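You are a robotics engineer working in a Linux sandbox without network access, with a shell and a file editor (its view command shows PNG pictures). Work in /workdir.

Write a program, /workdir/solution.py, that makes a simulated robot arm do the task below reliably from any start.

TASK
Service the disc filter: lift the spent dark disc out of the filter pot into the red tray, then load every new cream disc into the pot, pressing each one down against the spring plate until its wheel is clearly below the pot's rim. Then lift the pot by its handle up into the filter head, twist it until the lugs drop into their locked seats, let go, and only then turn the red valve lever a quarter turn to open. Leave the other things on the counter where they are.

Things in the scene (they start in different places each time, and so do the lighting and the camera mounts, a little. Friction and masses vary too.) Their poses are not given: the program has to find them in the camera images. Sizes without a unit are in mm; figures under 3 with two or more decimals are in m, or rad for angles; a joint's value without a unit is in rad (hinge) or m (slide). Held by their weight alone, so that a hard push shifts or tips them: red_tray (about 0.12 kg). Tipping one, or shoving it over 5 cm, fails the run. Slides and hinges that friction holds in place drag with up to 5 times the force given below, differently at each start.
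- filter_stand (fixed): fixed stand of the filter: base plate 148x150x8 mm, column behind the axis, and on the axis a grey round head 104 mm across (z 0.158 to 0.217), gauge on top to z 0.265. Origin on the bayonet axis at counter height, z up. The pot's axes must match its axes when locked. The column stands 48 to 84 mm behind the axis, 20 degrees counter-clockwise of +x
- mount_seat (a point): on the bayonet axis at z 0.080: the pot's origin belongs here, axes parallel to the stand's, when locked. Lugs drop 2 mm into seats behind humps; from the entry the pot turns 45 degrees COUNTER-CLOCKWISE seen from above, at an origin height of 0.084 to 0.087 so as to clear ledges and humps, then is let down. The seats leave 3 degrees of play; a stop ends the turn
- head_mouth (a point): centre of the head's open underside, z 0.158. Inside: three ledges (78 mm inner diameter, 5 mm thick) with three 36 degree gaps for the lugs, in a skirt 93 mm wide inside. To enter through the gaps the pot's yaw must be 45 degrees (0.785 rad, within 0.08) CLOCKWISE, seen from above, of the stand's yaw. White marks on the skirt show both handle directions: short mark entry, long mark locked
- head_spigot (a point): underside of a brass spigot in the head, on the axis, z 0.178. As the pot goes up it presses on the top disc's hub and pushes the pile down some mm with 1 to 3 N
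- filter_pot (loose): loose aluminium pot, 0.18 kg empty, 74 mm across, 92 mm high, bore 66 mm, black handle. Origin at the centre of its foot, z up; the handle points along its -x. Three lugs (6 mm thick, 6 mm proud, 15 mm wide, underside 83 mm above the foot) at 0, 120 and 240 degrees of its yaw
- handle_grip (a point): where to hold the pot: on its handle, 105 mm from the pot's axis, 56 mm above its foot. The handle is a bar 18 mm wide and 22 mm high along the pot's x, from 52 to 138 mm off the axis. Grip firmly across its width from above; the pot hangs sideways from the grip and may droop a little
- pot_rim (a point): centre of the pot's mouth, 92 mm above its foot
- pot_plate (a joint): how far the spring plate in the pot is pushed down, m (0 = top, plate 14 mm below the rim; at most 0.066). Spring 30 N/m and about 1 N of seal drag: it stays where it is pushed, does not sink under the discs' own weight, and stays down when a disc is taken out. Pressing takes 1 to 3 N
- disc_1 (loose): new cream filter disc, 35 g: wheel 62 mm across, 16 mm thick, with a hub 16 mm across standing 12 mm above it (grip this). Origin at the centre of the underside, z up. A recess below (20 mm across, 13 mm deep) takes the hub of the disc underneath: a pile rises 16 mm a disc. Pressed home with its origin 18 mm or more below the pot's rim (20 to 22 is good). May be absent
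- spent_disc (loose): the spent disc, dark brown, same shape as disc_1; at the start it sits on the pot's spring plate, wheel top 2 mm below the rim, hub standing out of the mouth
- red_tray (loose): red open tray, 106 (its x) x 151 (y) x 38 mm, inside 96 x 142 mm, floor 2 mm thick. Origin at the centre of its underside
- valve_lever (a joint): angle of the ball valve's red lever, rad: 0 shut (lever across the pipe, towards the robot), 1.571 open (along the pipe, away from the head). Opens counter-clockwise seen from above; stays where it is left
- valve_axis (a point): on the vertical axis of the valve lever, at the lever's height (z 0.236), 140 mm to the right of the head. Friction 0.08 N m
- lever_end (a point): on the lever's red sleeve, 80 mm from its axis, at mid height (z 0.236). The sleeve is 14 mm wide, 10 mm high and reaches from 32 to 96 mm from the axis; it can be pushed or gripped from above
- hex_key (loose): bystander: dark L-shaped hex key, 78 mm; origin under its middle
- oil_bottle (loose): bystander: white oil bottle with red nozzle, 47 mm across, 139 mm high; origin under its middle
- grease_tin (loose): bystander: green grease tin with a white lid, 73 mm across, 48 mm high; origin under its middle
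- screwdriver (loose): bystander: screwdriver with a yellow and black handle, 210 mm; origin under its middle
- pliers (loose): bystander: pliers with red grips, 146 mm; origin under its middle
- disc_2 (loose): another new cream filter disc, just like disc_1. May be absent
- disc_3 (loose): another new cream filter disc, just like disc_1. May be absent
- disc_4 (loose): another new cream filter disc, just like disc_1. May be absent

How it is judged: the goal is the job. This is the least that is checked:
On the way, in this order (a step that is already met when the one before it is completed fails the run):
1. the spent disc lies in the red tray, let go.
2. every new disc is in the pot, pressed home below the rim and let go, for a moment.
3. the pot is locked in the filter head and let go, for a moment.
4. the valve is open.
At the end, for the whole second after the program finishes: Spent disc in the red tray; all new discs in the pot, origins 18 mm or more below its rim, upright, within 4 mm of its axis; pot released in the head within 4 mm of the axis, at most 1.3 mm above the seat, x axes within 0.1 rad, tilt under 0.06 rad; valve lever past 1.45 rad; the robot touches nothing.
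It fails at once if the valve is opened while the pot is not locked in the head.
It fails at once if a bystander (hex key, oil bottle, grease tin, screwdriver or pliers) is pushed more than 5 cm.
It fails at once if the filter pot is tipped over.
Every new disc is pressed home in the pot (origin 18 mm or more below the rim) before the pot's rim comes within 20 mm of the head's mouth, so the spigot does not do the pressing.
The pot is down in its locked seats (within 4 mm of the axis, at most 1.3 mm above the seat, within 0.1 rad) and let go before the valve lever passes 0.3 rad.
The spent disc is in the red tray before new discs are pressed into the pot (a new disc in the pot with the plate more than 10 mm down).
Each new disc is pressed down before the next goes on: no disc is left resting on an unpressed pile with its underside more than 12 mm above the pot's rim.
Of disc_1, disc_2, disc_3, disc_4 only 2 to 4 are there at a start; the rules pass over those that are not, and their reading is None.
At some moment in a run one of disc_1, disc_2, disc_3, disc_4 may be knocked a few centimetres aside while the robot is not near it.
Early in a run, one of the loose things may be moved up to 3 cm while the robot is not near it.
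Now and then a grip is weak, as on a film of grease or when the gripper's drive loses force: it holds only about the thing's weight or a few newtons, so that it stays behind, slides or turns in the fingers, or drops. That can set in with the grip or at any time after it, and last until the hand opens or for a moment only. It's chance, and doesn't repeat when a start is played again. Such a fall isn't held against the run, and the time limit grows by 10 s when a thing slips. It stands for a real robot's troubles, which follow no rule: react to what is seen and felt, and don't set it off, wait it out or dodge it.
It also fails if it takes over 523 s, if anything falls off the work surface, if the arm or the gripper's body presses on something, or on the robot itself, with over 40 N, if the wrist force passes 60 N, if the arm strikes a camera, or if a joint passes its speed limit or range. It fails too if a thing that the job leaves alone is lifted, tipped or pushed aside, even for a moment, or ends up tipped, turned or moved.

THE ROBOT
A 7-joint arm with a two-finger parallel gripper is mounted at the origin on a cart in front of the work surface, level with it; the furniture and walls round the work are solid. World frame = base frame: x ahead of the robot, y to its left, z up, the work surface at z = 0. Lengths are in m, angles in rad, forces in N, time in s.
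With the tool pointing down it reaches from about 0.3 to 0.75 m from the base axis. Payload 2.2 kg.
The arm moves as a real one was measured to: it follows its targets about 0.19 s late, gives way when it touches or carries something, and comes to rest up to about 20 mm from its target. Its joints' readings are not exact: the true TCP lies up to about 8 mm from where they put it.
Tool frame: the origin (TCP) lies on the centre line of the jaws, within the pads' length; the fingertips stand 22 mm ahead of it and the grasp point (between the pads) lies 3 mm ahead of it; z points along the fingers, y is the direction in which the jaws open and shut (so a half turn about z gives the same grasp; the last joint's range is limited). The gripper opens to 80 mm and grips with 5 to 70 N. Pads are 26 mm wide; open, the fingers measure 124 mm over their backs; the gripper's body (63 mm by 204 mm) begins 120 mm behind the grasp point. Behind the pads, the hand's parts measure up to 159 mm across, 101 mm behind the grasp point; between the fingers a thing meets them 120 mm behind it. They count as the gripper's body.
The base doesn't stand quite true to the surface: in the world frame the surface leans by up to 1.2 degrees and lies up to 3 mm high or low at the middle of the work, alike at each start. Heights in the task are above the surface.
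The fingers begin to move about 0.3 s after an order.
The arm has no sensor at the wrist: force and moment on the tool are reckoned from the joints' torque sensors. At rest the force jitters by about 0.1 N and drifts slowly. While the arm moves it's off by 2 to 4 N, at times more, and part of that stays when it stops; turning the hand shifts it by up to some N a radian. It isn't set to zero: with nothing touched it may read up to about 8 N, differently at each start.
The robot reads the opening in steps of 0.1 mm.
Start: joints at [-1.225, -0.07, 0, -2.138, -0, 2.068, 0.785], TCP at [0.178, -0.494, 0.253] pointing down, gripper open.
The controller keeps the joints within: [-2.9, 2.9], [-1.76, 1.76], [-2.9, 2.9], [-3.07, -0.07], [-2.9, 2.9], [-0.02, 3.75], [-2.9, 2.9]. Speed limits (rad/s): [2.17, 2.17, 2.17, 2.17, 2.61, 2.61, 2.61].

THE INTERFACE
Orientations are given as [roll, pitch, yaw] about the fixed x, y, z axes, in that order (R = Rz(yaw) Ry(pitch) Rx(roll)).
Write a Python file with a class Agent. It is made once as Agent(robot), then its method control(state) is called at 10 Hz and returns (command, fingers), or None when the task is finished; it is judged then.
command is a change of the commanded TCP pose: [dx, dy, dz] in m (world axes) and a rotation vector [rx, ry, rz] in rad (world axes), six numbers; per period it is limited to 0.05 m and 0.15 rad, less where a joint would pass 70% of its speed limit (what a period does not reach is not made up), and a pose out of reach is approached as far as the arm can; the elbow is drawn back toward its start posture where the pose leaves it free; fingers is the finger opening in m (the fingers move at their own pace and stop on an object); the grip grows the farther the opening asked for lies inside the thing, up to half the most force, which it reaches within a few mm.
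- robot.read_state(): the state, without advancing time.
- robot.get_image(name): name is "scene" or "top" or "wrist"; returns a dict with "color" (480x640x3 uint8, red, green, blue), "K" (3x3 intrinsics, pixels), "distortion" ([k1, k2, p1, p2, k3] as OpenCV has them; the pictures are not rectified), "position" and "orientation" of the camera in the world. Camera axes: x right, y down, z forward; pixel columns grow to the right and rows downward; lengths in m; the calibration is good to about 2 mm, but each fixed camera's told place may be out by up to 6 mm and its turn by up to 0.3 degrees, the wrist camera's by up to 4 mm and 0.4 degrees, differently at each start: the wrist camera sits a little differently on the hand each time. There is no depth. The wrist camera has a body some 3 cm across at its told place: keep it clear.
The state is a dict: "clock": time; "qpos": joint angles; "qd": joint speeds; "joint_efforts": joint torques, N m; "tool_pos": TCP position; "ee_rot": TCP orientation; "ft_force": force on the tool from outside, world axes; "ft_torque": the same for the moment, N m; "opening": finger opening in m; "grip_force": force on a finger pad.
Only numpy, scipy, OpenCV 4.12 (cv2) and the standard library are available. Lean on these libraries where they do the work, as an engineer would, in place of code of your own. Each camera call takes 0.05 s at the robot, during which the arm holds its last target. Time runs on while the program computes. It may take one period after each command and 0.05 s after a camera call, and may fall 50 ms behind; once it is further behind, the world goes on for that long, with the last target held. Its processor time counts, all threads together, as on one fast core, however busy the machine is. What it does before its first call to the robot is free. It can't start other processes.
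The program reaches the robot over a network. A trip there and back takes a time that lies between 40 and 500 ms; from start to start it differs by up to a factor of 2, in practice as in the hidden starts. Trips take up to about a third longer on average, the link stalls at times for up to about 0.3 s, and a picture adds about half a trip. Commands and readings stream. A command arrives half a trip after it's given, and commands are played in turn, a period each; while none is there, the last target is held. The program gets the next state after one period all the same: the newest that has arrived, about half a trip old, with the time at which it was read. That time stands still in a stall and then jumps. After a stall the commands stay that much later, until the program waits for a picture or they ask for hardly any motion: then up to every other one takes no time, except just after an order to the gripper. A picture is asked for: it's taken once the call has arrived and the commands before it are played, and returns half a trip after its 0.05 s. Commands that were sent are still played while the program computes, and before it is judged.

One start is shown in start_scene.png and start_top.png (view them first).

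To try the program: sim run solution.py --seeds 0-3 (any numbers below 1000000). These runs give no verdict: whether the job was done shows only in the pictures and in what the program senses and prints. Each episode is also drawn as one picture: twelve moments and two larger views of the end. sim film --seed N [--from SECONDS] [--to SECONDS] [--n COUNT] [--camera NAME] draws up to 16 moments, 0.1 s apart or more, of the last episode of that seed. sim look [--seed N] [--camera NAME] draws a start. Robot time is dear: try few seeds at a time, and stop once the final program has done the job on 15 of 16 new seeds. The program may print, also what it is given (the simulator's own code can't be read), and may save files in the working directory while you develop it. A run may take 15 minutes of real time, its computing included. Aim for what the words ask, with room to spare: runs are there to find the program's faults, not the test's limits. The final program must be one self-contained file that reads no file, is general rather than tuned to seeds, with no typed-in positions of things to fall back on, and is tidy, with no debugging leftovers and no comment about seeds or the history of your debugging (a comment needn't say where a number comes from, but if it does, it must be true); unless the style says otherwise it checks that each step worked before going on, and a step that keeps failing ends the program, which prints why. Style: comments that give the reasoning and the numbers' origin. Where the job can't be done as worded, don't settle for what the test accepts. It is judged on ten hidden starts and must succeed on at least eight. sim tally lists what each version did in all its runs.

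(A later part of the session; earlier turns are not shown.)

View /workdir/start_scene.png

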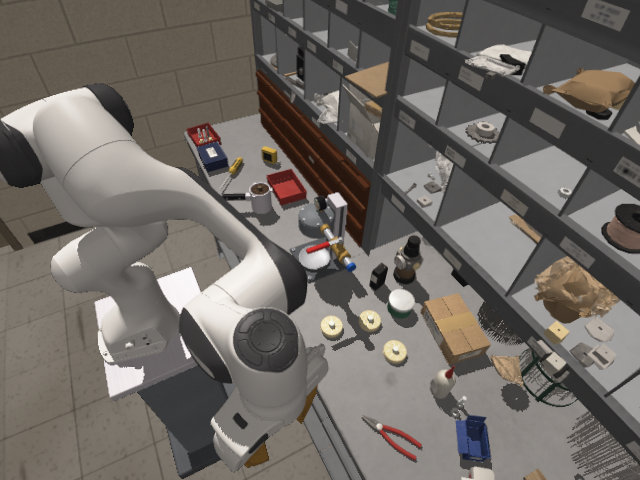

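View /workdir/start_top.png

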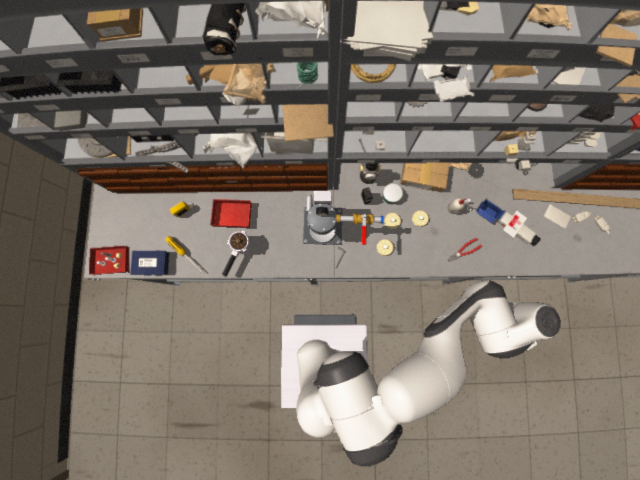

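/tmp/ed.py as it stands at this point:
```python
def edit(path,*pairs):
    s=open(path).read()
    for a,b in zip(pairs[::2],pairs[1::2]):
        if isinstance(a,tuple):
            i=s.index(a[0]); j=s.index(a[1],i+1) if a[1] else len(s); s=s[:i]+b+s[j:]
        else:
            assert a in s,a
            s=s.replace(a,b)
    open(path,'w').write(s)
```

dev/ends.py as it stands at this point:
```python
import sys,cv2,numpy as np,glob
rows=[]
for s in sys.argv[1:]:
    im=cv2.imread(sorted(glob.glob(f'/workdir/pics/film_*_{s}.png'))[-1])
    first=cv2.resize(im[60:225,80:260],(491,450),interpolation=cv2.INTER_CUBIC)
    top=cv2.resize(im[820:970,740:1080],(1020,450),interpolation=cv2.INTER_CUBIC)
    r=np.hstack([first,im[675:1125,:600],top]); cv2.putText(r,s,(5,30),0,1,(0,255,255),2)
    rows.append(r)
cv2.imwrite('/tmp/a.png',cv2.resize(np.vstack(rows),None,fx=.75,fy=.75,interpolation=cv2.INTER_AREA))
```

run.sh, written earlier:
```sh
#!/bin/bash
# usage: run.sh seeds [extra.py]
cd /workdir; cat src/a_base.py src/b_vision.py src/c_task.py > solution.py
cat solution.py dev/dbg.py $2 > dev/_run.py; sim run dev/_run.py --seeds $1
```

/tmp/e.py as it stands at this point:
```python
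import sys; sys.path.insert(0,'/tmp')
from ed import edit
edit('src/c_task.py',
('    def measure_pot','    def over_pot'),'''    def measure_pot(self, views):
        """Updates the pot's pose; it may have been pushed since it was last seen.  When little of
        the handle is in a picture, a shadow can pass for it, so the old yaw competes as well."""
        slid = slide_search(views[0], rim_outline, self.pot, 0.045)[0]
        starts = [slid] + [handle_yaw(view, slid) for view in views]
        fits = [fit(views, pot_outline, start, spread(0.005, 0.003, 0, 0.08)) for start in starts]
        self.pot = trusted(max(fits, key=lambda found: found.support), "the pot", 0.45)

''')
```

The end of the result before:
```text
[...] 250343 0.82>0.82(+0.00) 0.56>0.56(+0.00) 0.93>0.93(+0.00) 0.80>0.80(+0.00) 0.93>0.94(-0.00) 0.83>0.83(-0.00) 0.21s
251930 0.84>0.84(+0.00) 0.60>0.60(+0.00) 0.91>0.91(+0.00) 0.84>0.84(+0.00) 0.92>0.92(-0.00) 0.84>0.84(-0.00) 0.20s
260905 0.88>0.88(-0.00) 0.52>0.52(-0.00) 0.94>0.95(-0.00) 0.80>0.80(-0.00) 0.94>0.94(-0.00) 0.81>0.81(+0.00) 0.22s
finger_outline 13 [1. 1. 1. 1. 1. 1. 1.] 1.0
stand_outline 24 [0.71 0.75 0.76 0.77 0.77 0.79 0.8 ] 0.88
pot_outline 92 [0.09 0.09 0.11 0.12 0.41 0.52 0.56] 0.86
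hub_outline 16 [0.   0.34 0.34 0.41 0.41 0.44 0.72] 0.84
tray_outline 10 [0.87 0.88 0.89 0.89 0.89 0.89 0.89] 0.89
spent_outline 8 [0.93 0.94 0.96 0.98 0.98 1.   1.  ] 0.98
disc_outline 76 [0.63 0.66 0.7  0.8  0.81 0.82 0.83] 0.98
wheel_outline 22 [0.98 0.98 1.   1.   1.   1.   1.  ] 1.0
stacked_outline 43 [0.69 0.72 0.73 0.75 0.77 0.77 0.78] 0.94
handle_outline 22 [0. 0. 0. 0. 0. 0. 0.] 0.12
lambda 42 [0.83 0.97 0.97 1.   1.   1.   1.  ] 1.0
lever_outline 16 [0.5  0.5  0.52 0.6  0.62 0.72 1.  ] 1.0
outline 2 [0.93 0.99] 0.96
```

```bash
cd /workdir && for i in 260905 236304 251930 250343 250173 239493 231461 224403 226835 234626; do echo "$i $(ls -l --time-style=+%d.%H:%M data/r_$i.pkl | cut -d' ' -f6-7): $(python3 dev/show.py $i list | grep -E 'lever|hub_out' | awk '{printf "%s:%s:%s ",$1,substr($2,1,3),$(NF-1)}')"; done; python3 dev/show.py 260905 fits 10 20
```

View /tmp/a.png

```text
260905 06.11:36 data/r_260905.pkl: 15.4:hub:1.00 198.3:lev:1.00 198.3:lev:1.00 198.3:lev:1.00 198.3:lev:1.00 214.5:lev:1.00 214.5:lev:1.00 214.5:lev:1.00 214.5:lev:0.78 
236304 06.11:43 data/r_236304.pkl: 14.8:hub:1.00 341.9:lev:1.00 341.9:lev:1.00 341.9:lev:1.00 341.9:lev:1.00 359.5:lev:1.00 359.5:lev:1.00 359.5:lev:1.00 359.5:lev:1.00 
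251930 06.11:57 data/r_251930.pkl: 13.3:hub:0.94 
250343 06.10:11 data/r_250343.pkl: 15.4:hub:0.72 175.2:lev:1.00 175.2:lev:1.00 175.2:lev:1.00 175.2:lev:1.00 193.2:lev:1.00 193.2:lev:1.00 193.2:lev:1.00 193.2:lev:0.75 
250173 06.10:13 data/r_250173.pkl: 15.1:hub:1.00 262.8:lev:1.00 262.8:lev:1.00 262.8:lev:1.00 262.8:lev:1.00 278.8:lev:1.00 278.8:lev:1.00 278.8:lev:1.00 278.8:lev:1.00 
239493 06.10:05 data/r_239493.pkl: 14.8:hub:0.84 276.7:lev:0.50 276.7:lev:0.50 276.7:lev:0.28 276.7:lev:0.25 293.4:lev:0.53 293.4:lev:0.50 293.4:lev:0.38 293.4:lev:0.38 
231461 06.10:04 data/r_231461.pkl: 14.0:hub:1.00 212.0:lev:0.50 212.0:lev:0.45 212.0:lev:0.25 212.0:lev:0.23 228.4:lev:0.50 228.4:lev:0.38 228.4:lev:0.60 228.4:lev:0.20 
224403 06.10:37 data/r_224403.pkl: 14.8:hub:0.94 60.6:hub:0.00 100.5:hub:1.00 261.8:lev:1.00 261.8:lev:1.00 261.8:lev:1.00 261.8:lev:1.00 277.8:lev:1.00 277.8:lev:1.00 277.8:lev:1.00 277.8:lev:1.00 
226835 06.09:27 data/r_226835.pkl: 121.1:hub:0.44 167.0:hub:0.41 248.9:lev:0.62 263.8:lev:0.72 
234626 06.09:28 data/r_234626.pkl: 99.8:hub:0.41 141.6:hub:0.34 185.9:hub:0.34 
 15.4 pot_outline      [428.8 333.1   5.4] [ 0.     0.    -0.436] d [ 0.1 -0.3  0.9] 0.88 184
 15.4 hub_outline      [429.  333.1  78.7] [ 0.     0.    -0.436] d [ 0.2  0.  -0.7] 1.00 32
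 17.6 pot_outline      [428.8 333.2   5.8] [ 0.     0.    -0.454] d [0.  0.1 0.3] 0.52 404
```

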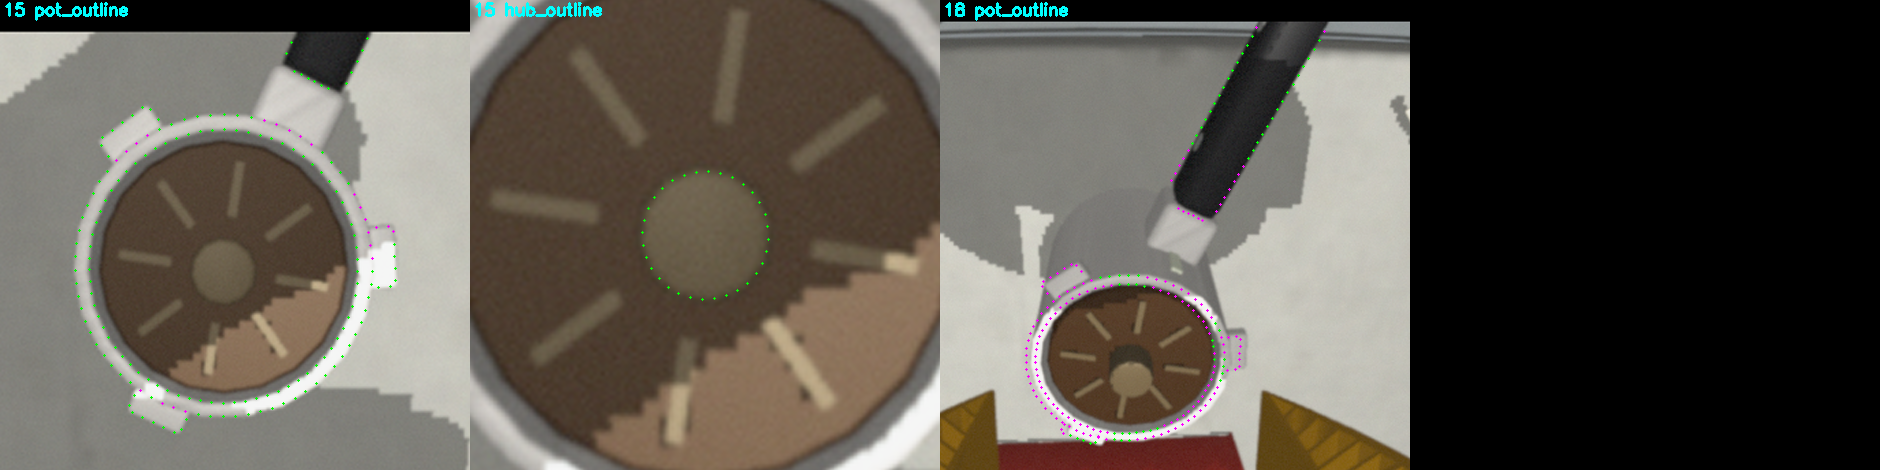

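```bash
cd /workdir && cat > /tmp/e.py <<'EOF'
import sys; sys.path.insert(0,'/tmp')
from ed import edit
edit('src/c_task.py',
'''        self.pot = trusted(max(fits, key=lambda found: found.support), "the pot", 0.45)
''','''        # Two arm poses can disagree by 1 mm, which halves the support; false fits scored 0.2 at most.
        self.pot = trusted(max(fits, key=lambda found: found.support), "the pot", 0.45 if len(views) == 1 else 0.3)
''')
EOF
python3 /tmp/e.py; dev/run.sh 306 dev/x_short.py; awk 'length>120' solution.py;  sim run solution.py --seeds 400-403 | grep -v ": done"; sim tally | tail -1; python3 dev/ends.py 400 401 402 403
```

View /tmp/a.png

```text
seed 306: ran (24.2 s, 0.96 s of it while the program computed)
  peaks (forces smoothed over 0.04 s; joint_speed as a share of its limit): {'wrist_N': 1.87, 'joint_speed': 0.39}
  printed:
    [  8.3 s] finding the parts: done
    [ 22.0 s] giving up: test ends
    r_241788
seed 306 drawn, picture: /workdir/pics/film_89_306.png
1 run
seed 400: ran (241.05 s, 3.56 s of it while the program computed)
  peaks (forces smoothed over 0.04 s; joint_speed as a share of its limit): {'wrist_N': 5.22, 'joint_speed': 0.42}
  printed:
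    [ 75.8 s] the top disc is 21.8 mm below the rim and 0.4 mm off the axis
    [119.0 s] the top disc is 21.1 mm below the rim and 0.5 mm off the axis
    [163.8 s] the top disc is 20.8 mm below the rim and 0.2 mm off the axis
    [214.8 s] the pot hangs +0.016 rad and -1.4 mm from its seat
    [238.7 s] the lever stands at 1.56 rad
    [238.7 s] the filter is serviced
seed 401: ran (189.57 s, 3.04 s of it while the program computed)
  peaks (forces smoothed over 0.04 s; joint_speed as a share of its limit): {'wrist_N': 3.97, 'joint_speed': 0.42}
  printed:
    [ 46.7 s] the grip holds only 2 N
    [ 75.9 s] the top disc is 21.6 mm below the rim and 0.3 mm off the axis
    [117.7 s] the top disc is 21.0 mm below the rim and 0.4 mm off the axis
    [164.3 s] the pot hangs +0.020 rad and -1.4 mm from its seat
    [187.3 s] the lever stands at 1.56 rad
    [187.3 s] the filter is serviced
seed 402: ran (194.29 s, 3.02 s of it while the program computed)
  peaks (forces smoothed over 0.04 s; joint_speed as a share of its limit): {'wrist_N': 4.46, 'joint_speed': 0.42}
  printed:
    [ 77.5 s] the top disc is 21.4 mm below the rim and 0.3 mm off the axis
    [120.5 s] the top disc is 21.0 mm below the rim and 0.3 mm off the axis
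    [168.0 s] the pot hangs +0.021 rad and -1.2 mm from its seat
    [191.9 s] the lever stands at 1.56 rad
    [191.9 s] the filter is serviced
seed 403: ran (249.67 s, 3.53 s of it while the program computed)
  peaks (forces smoothed over 0.04 s; joint_speed as a share of its limit): {'wrist_N': 4.44, 'joint_speed': 0.43}
  printed:
    [ 80.8 s] the top disc is 21.2 mm below the rim and 0.4 mm off the axis
    [124.5 s] the top disc is 21.0 mm below the rim and 0.3 mm off the axis
    [169.9 s] the top disc is 20.5 mm below the rim and 1.6 mm off the axis
    [222.5 s] the pot hangs +0.019 rad and -1.4 mm from its seat
    [247.2 s] the lever stands at 1.57 rad
    [247.2 s] the filter is serviced
seed 400 drawn, picture: /workdir/pics/film_93_400.png
seed 401 drawn, picture: /workdir/pics/film_93_401.png
seed 402 drawn, picture: /workdir/pics/film_93_402.png
seed 403 drawn, picture: /workdir/pics/film_93_403.png
4 run
version 37, solution.py as it stands: 4 runs, on seeds 400-403; peak wrist force 5 N, highest fall 2 mm, largest shift of a thing to be left alone 6 mm
```

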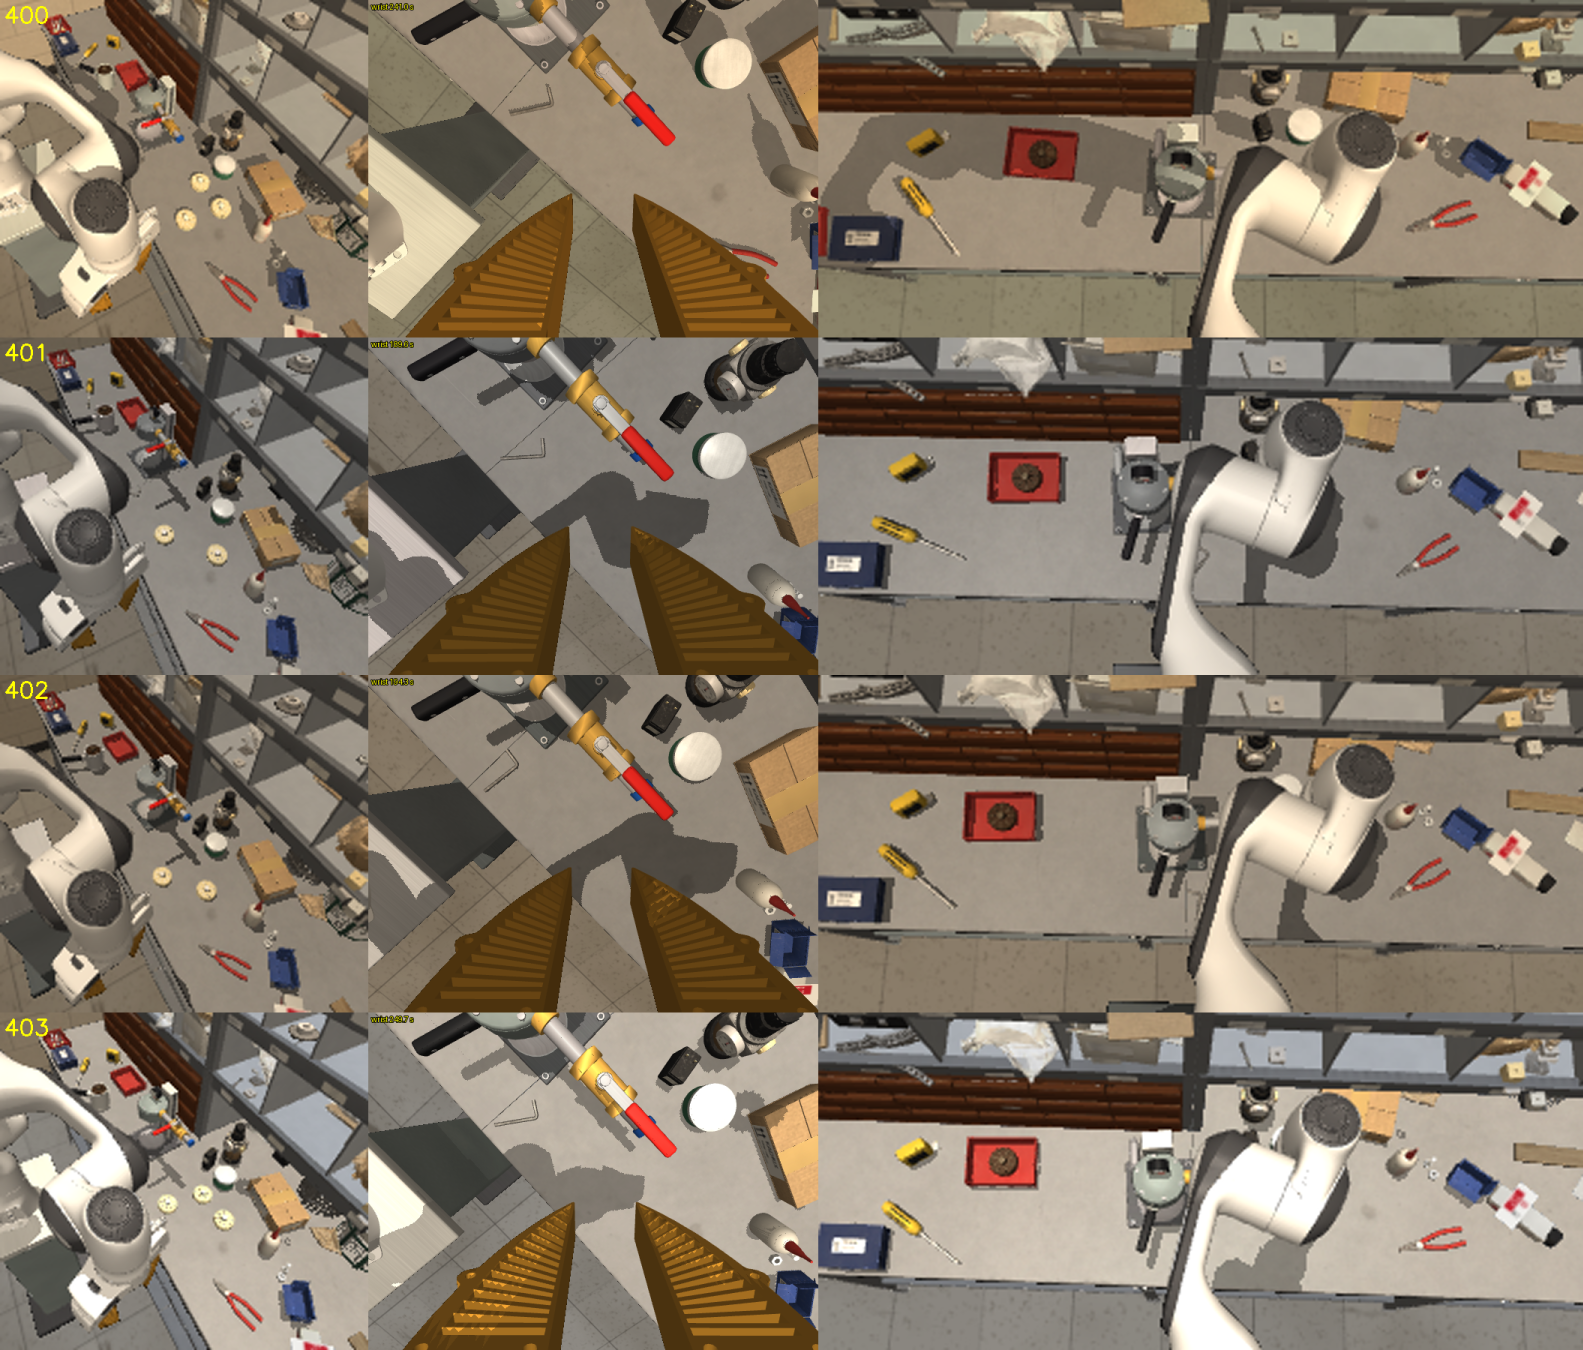

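```bash
cd /workdir && sim run solution.py --seeds 404-407 | grep -v ": done"; sim tally | tail -1; python3 dev/ends.py 404 405 406 407
```

View /tmp/a.png

```text
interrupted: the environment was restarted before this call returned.
```

```text
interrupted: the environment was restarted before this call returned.
```

Call bash:
```json
{"restart": true}
```

```bash
cd /workdir; cat src/a_base.py src/b_vision.py src/c_task.py | cmp - solution.py && echo same; python3 -m py_compile solution.py && echo compiles; grep -nEi "seed|debug|pickle|open\(" solution.py; timeout 30 sim tally | tail -12; ls -t pics | head -6; pgrep -af "sim run"
```

```text
same
compiles
version 26, dev/idle.py: 1 runs, on seeds 9; peak wrist force 0 N, highest fall 0 mm, largest shift of a thing to be left alone 6 mm
version 27, solution.py: 16 runs, on seeds 100-115; peak wrist force 8 N, highest fall 11 mm, largest shift of a thing to be left alone 6 mm
version 28, dev/_run.py: 8 runs, on seeds 107-114; peak wrist force 2 N, highest fall 0 mm, largest shift of a thing to be left alone 6 mm
version 29, dev/_run.py: 2 runs, on seeds 113-114; peak wrist force 4 N, highest fall 4 mm, largest shift of a thing to be left alone 6 mm
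version 30, dev/_run.py: 1 runs, on seeds 114; peak wrist force 4 N, highest fall 7 mm, largest shift of a thing to be left alone 6 mm
version 31, solution.py: 4 runs, on seeds 200-203; peak wrist force 15 N, highest fall 7 mm, largest shift of a thing to be left alone 6 mm
version 32, dev/_run.py: 1 runs, on seeds 202; peak wrist force 2 N, highest fall 1 mm, largest shift of a thing to be left alone 6 mm
version 33, dev/_run.py: 1 runs, on seeds 202; peak wrist force 4 N, highest fall 5 mm, largest shift of a thing to be left alone 6 mm
version 34, solution.py: 8 runs, on seeds 300-307; peak wrist force 7 N, highest fall 2 mm, largest shift of a thing to be left alone 6 mm
version 35, dev/_run.py: 1 runs, on seeds 306; peak wrist force 2 N, highest fall 0 mm, largest shift of a thing to be left alone 6 mm
version 36, dev/_run.py: 1 runs, on seeds 306; peak wrist force 2 N, highest fall 0 mm, largest shift of a thing to be left alone 6 mm
version 37, solution.py as it stands: 8 runs, on seeds 400-407; peak wrist force 5 N, highest fall 2 mm, largest shift of a thing to be left alone 6 mm
film_93_403.png
film_93_402.png
film_93_401.png
film_93_400.png
film_89_306.png
film_88_306.png
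```

```bash
cd /workdir && grep -l "seed 404" /tmp/bash_jobs.*/*/stdout 2>/dev/null; timeout 480 sim run solution.py --seeds 404-407 > /tmp/last.txt 2>&1; echo rc $?; grep -v ": done" /tmp/last.txt; timeout 20 sim tally | tail -1; rm -f /tmp/a.png; timeout 20 python3 dev/ends.py 404 405 406 407
```

View /tmp/a.png

```text
rc 0
seed 404: ran (191.12 s, 3.1 s of it while the program computed)
  peaks (forces smoothed over 0.04 s; joint_speed as a share of its limit): {'wrist_N': 3.96, 'joint_speed': 0.42}
  printed:
    [ 76.4 s] the top disc is 20.5 mm below the rim and 1.2 mm off the axis
    [115.0 s] the top disc is 20.9 mm below the rim and 1.6 mm off the axis
    [164.8 s] the pot hangs +0.007 rad and -1.5 mm from its seat
    [188.7 s] the lever stands at 1.57 rad
    [188.7 s] the filter is serviced
seed 405: ran (250.98 s, 4.59 s of it while the program computed)
  peaks (forces smoothed over 0.04 s; joint_speed as a share of its limit): {'wrist_N': 4.44, 'joint_speed': 0.42}
  printed:
    [ 48.0 s] loading disc 1 of 3: it has slipped out of the fingers
    [ 92.5 s] the top disc is 21.5 mm below the rim and 0.6 mm off the axis
    [132.4 s] the top disc is 21.2 mm below the rim and 1.0 mm off the axis
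    [173.8 s] the top disc is 21.1 mm below the rim and 1.2 mm off the axis
    [189.1 s] the grip holds only 7 N
    [225.4 s] the pot hangs +0.021 rad and -1.3 mm from its seat
    [248.7 s] the lever stands at 1.56 rad
    [248.7 s] the filter is serviced
seed 406: ran (244.62 s, 3.48 s of it while the program computed)
  peaks (forces smoothed over 0.04 s; joint_speed as a share of its limit): {'wrist_N': 4.51, 'joint_speed': 0.42}
  printed:
    [ 78.2 s] the top disc is 22.5 mm below the rim and 0.2 mm off the axis
    [121.7 s] the top disc is 21.4 mm below the rim and 0.5 mm off the axis
    [165.9 s] the top disc is 20.4 mm below the rim and 0.5 mm off the axis
    [218.0 s] the pot hangs +0.021 rad and -1.5 mm from its seat
    [242.1 s] the lever stands at 1.57 rad
    [242.1 s] the filter is serviced
seed 407: ran (235.32 s, 3.57 s of it while the program computed)
  peaks (forces smoothed over 0.04 s; joint_speed as a share of its limit): {'wrist_N': 4.63, 'joint_speed': 0.42}
  printed:
    [ 75.1 s] the top disc is 21.2 mm below the rim and 0.3 mm off the axis
    [117.1 s] the top disc is 21.2 mm below the rim and 0.7 mm off the axis
    [158.0 s] the top disc is 20.7 mm below the rim and 0.7 mm off the axis
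    [172.9 s] the grip holds only 11 N
    [209.6 s] the pot hangs +0.017 rad and -2.1 mm from its seat
    [233.1 s] the lever stands at 1.57 rad
    [233.1 s] the filter is serviced
seed 404 drawn, picture: /workdir/pics/film_101_404.png
seed 405 drawn, picture: /workdir/pics/film_101_405.png
seed 406 drawn, picture: /workdir/pics/film_101_406.png
seed 407 drawn, picture: /workdir/pics/film_101_407.png
4 run
version 37, solution.py as it stands: 12 runs, on seeds 400-407; peak wrist force 5 N, highest fall 2 mm, largest shift of a thing to be left alone 6 mm
```

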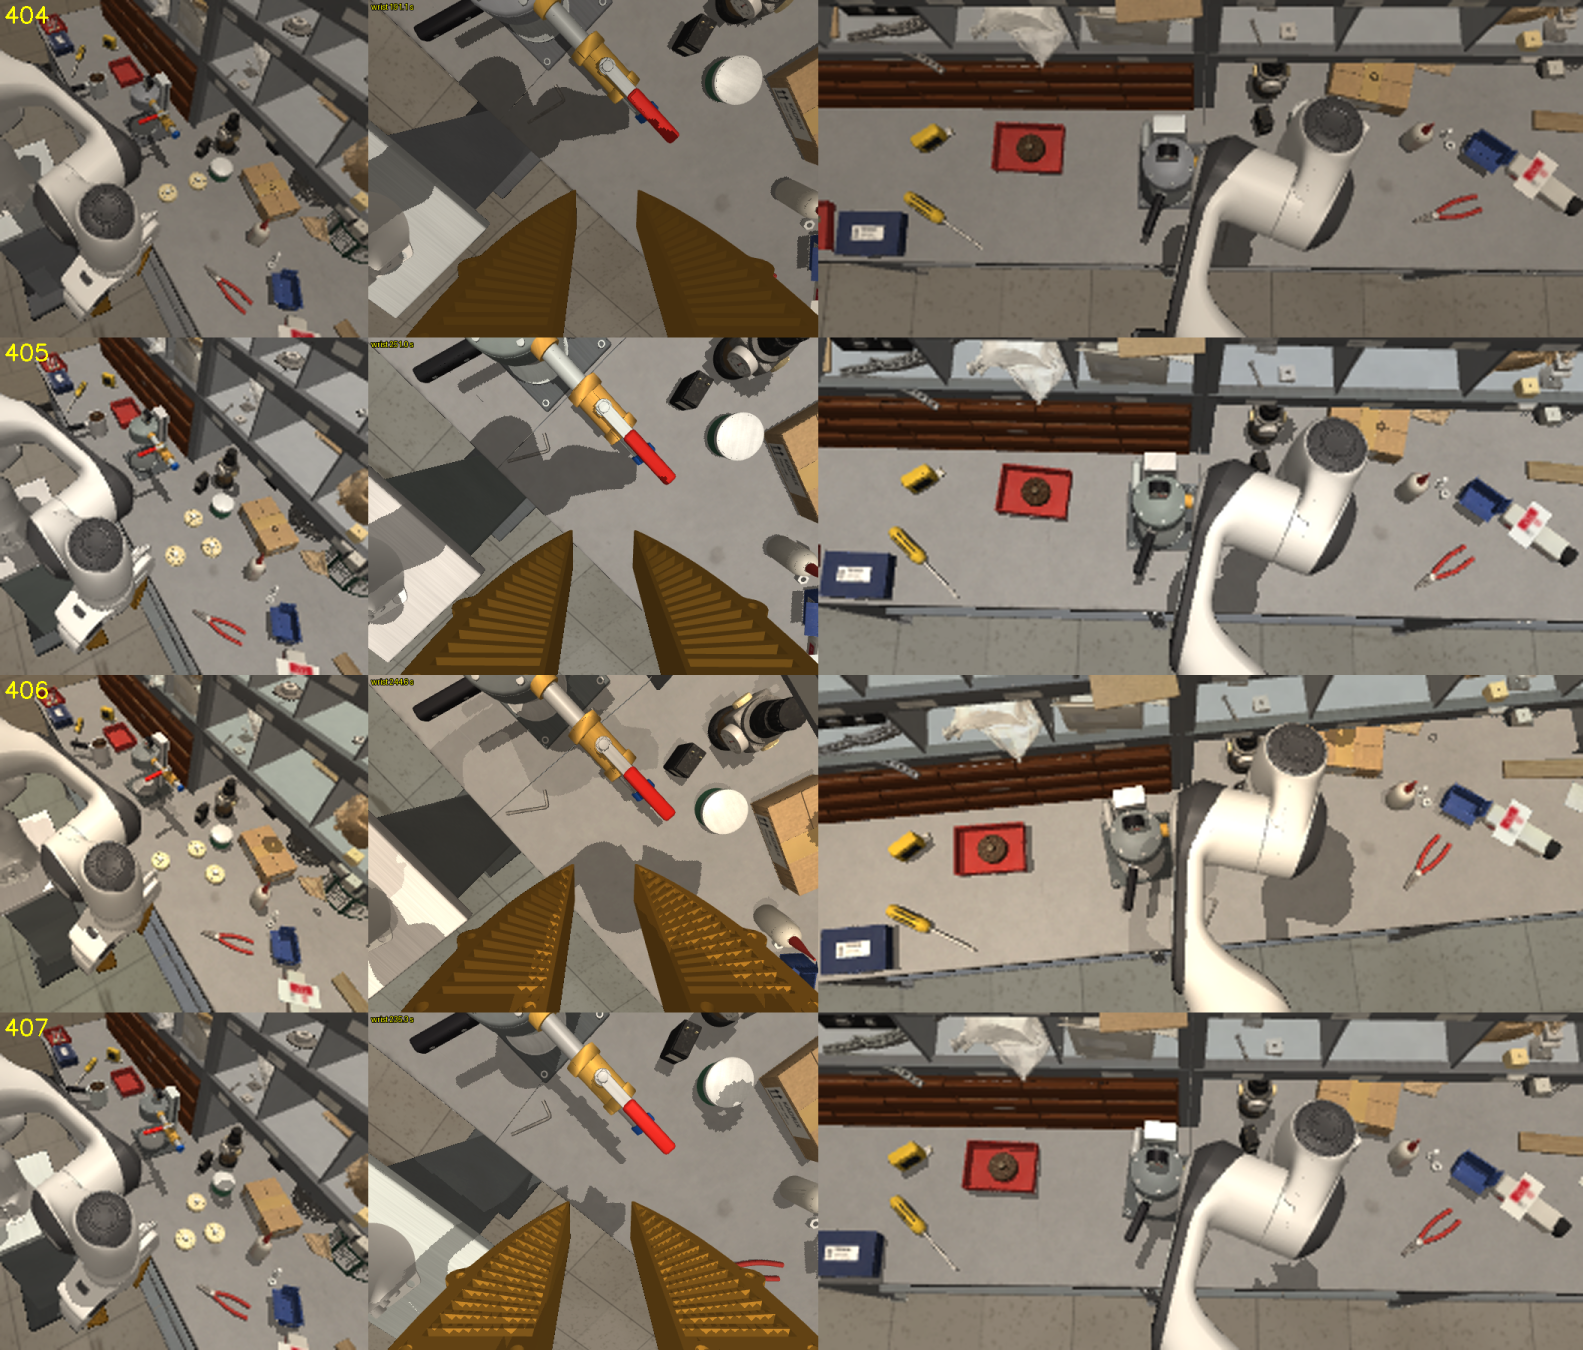

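```bash
cd /workdir && timeout 400 sim run solution.py --seeds 408-411 > /tmp/last.txt 2>&1; echo rc $?; grep -v ": done" /tmp/last.txt; timeout 15 sim tally | tail -1; rm -f /tmp/a.png; timeout 15 python3 dev/ends.py 408 409 410 411
```

View /tmp/a.png

```text
rc 0
seed 408: ran (264.47 s, 4.02 s of it while the program computed)
  peaks (forces smoothed over 0.04 s; joint_speed as a share of its limit): {'wrist_N': 4.97, 'joint_speed': 0.43}
  printed:
    [ 45.3 s] the grip holds only 1 N
    [ 72.0 s] the top disc is 21.8 mm below the rim and 0.3 mm off the axis
    [110.3 s] the top disc is 20.9 mm below the rim and 0.3 mm off the axis
    [124.7 s] the grip holds only 4 N
    [153.2 s] the top disc is 20.9 mm below the rim and 0.2 mm off the axis
    [192.9 s] the top disc is 20.9 mm below the rim and 0.2 mm off the axis
    [239.5 s] the pot hangs +0.021 rad and -1.4 mm from its seat
    [262.2 s] the lever stands at 1.56 rad
    [262.2 s] the filter is serviced
seed 409: ran (288.02 s, 4.05 s of it while the program computed)
  peaks (forces smoothed over 0.04 s; joint_speed as a share of its limit): {'wrist_N': 5.15, 'joint_speed': 0.43}
  printed:
    [ 78.9 s] the top disc is 21.5 mm below the rim and 0.2 mm off the axis
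    [122.3 s] the top disc is 20.8 mm below the rim and 0.1 mm off the axis
    [167.0 s] the top disc is 20.9 mm below the rim and 0.3 mm off the axis
    [212.0 s] the top disc is 21.2 mm below the rim and 0.2 mm off the axis
    [261.9 s] the pot hangs +0.020 rad and -1.9 mm from its seat
    [285.6 s] the lever stands at 1.56 rad
    [285.6 s] the filter is serviced
seed 410: ran (198.91 s, 3.14 s of it while the program computed)
  peaks (forces smoothed over 0.04 s; joint_speed as a share of its limit): {'wrist_N': 3.99, 'joint_speed': 0.44}
  printed:
    [ 78.4 s] the top disc is 21.5 mm below the rim and 0.8 mm off the axis
    [121.2 s] the top disc is 21.0 mm below the rim and 0.2 mm off the axis
    [172.1 s] the pot hangs +0.016 rad and -1.4 mm from its seat
    [196.4 s] the lever stands at 1.57 rad
    [196.4 s] the filter is serviced
seed 411: ran (267.85 s, 4.04 s of it while the program computed)
  peaks (forces smoothed over 0.04 s; joint_speed as a share of its limit): {'wrist_N': 6.49, 'joint_speed': 0.43}
  printed:
    [ 70.6 s] the top disc is 22.2 mm below the rim and 0.5 mm off the axis
    [ 84.1 s] the grip holds only 2 N
    [114.4 s] the top disc is 21.2 mm below the rim and 1.0 mm off the axis
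    [154.5 s] the top disc is 21.0 mm below the rim and 0.2 mm off the axis
    [195.5 s] the top disc is 20.8 mm below the rim and 0.3 mm off the axis
    [242.6 s] the pot hangs +0.023 rad and -0.7 mm from its seat
    [265.4 s] the lever stands at 1.56 rad
    [265.4 s] the filter is serviced
seed 408 drawn, picture: /workdir/pics/film_105_408.png
seed 409 drawn, picture: /workdir/pics/film_105_409.png
seed 410 drawn, picture: /workdir/pics/film_105_410.png
seed 411 drawn, picture: /workdir/pics/film_105_411.png
4 run
version 37, solution.py as it stands: 16 runs, on seeds 400-411; peak wrist force 6 N, highest fall 2 mm, largest shift of a thing to be left alone 6 mm
```

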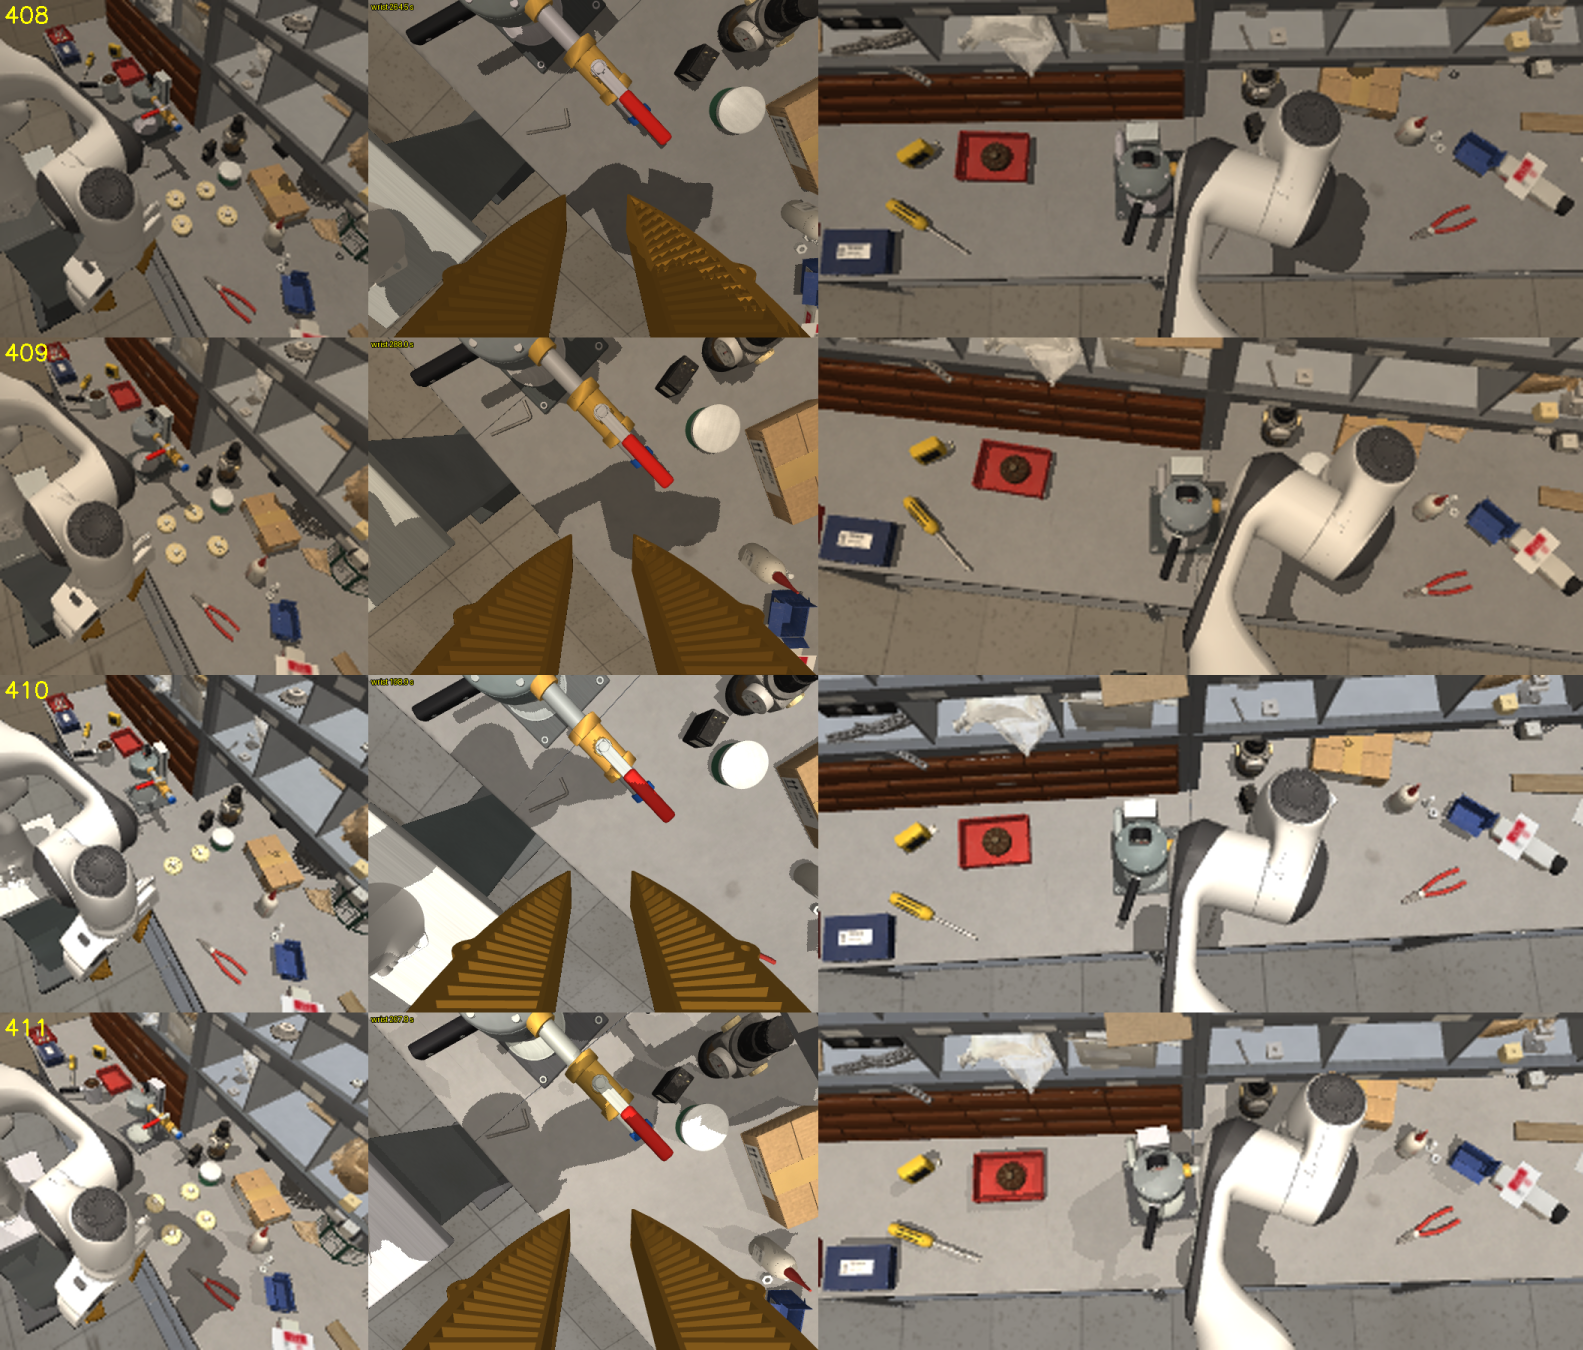

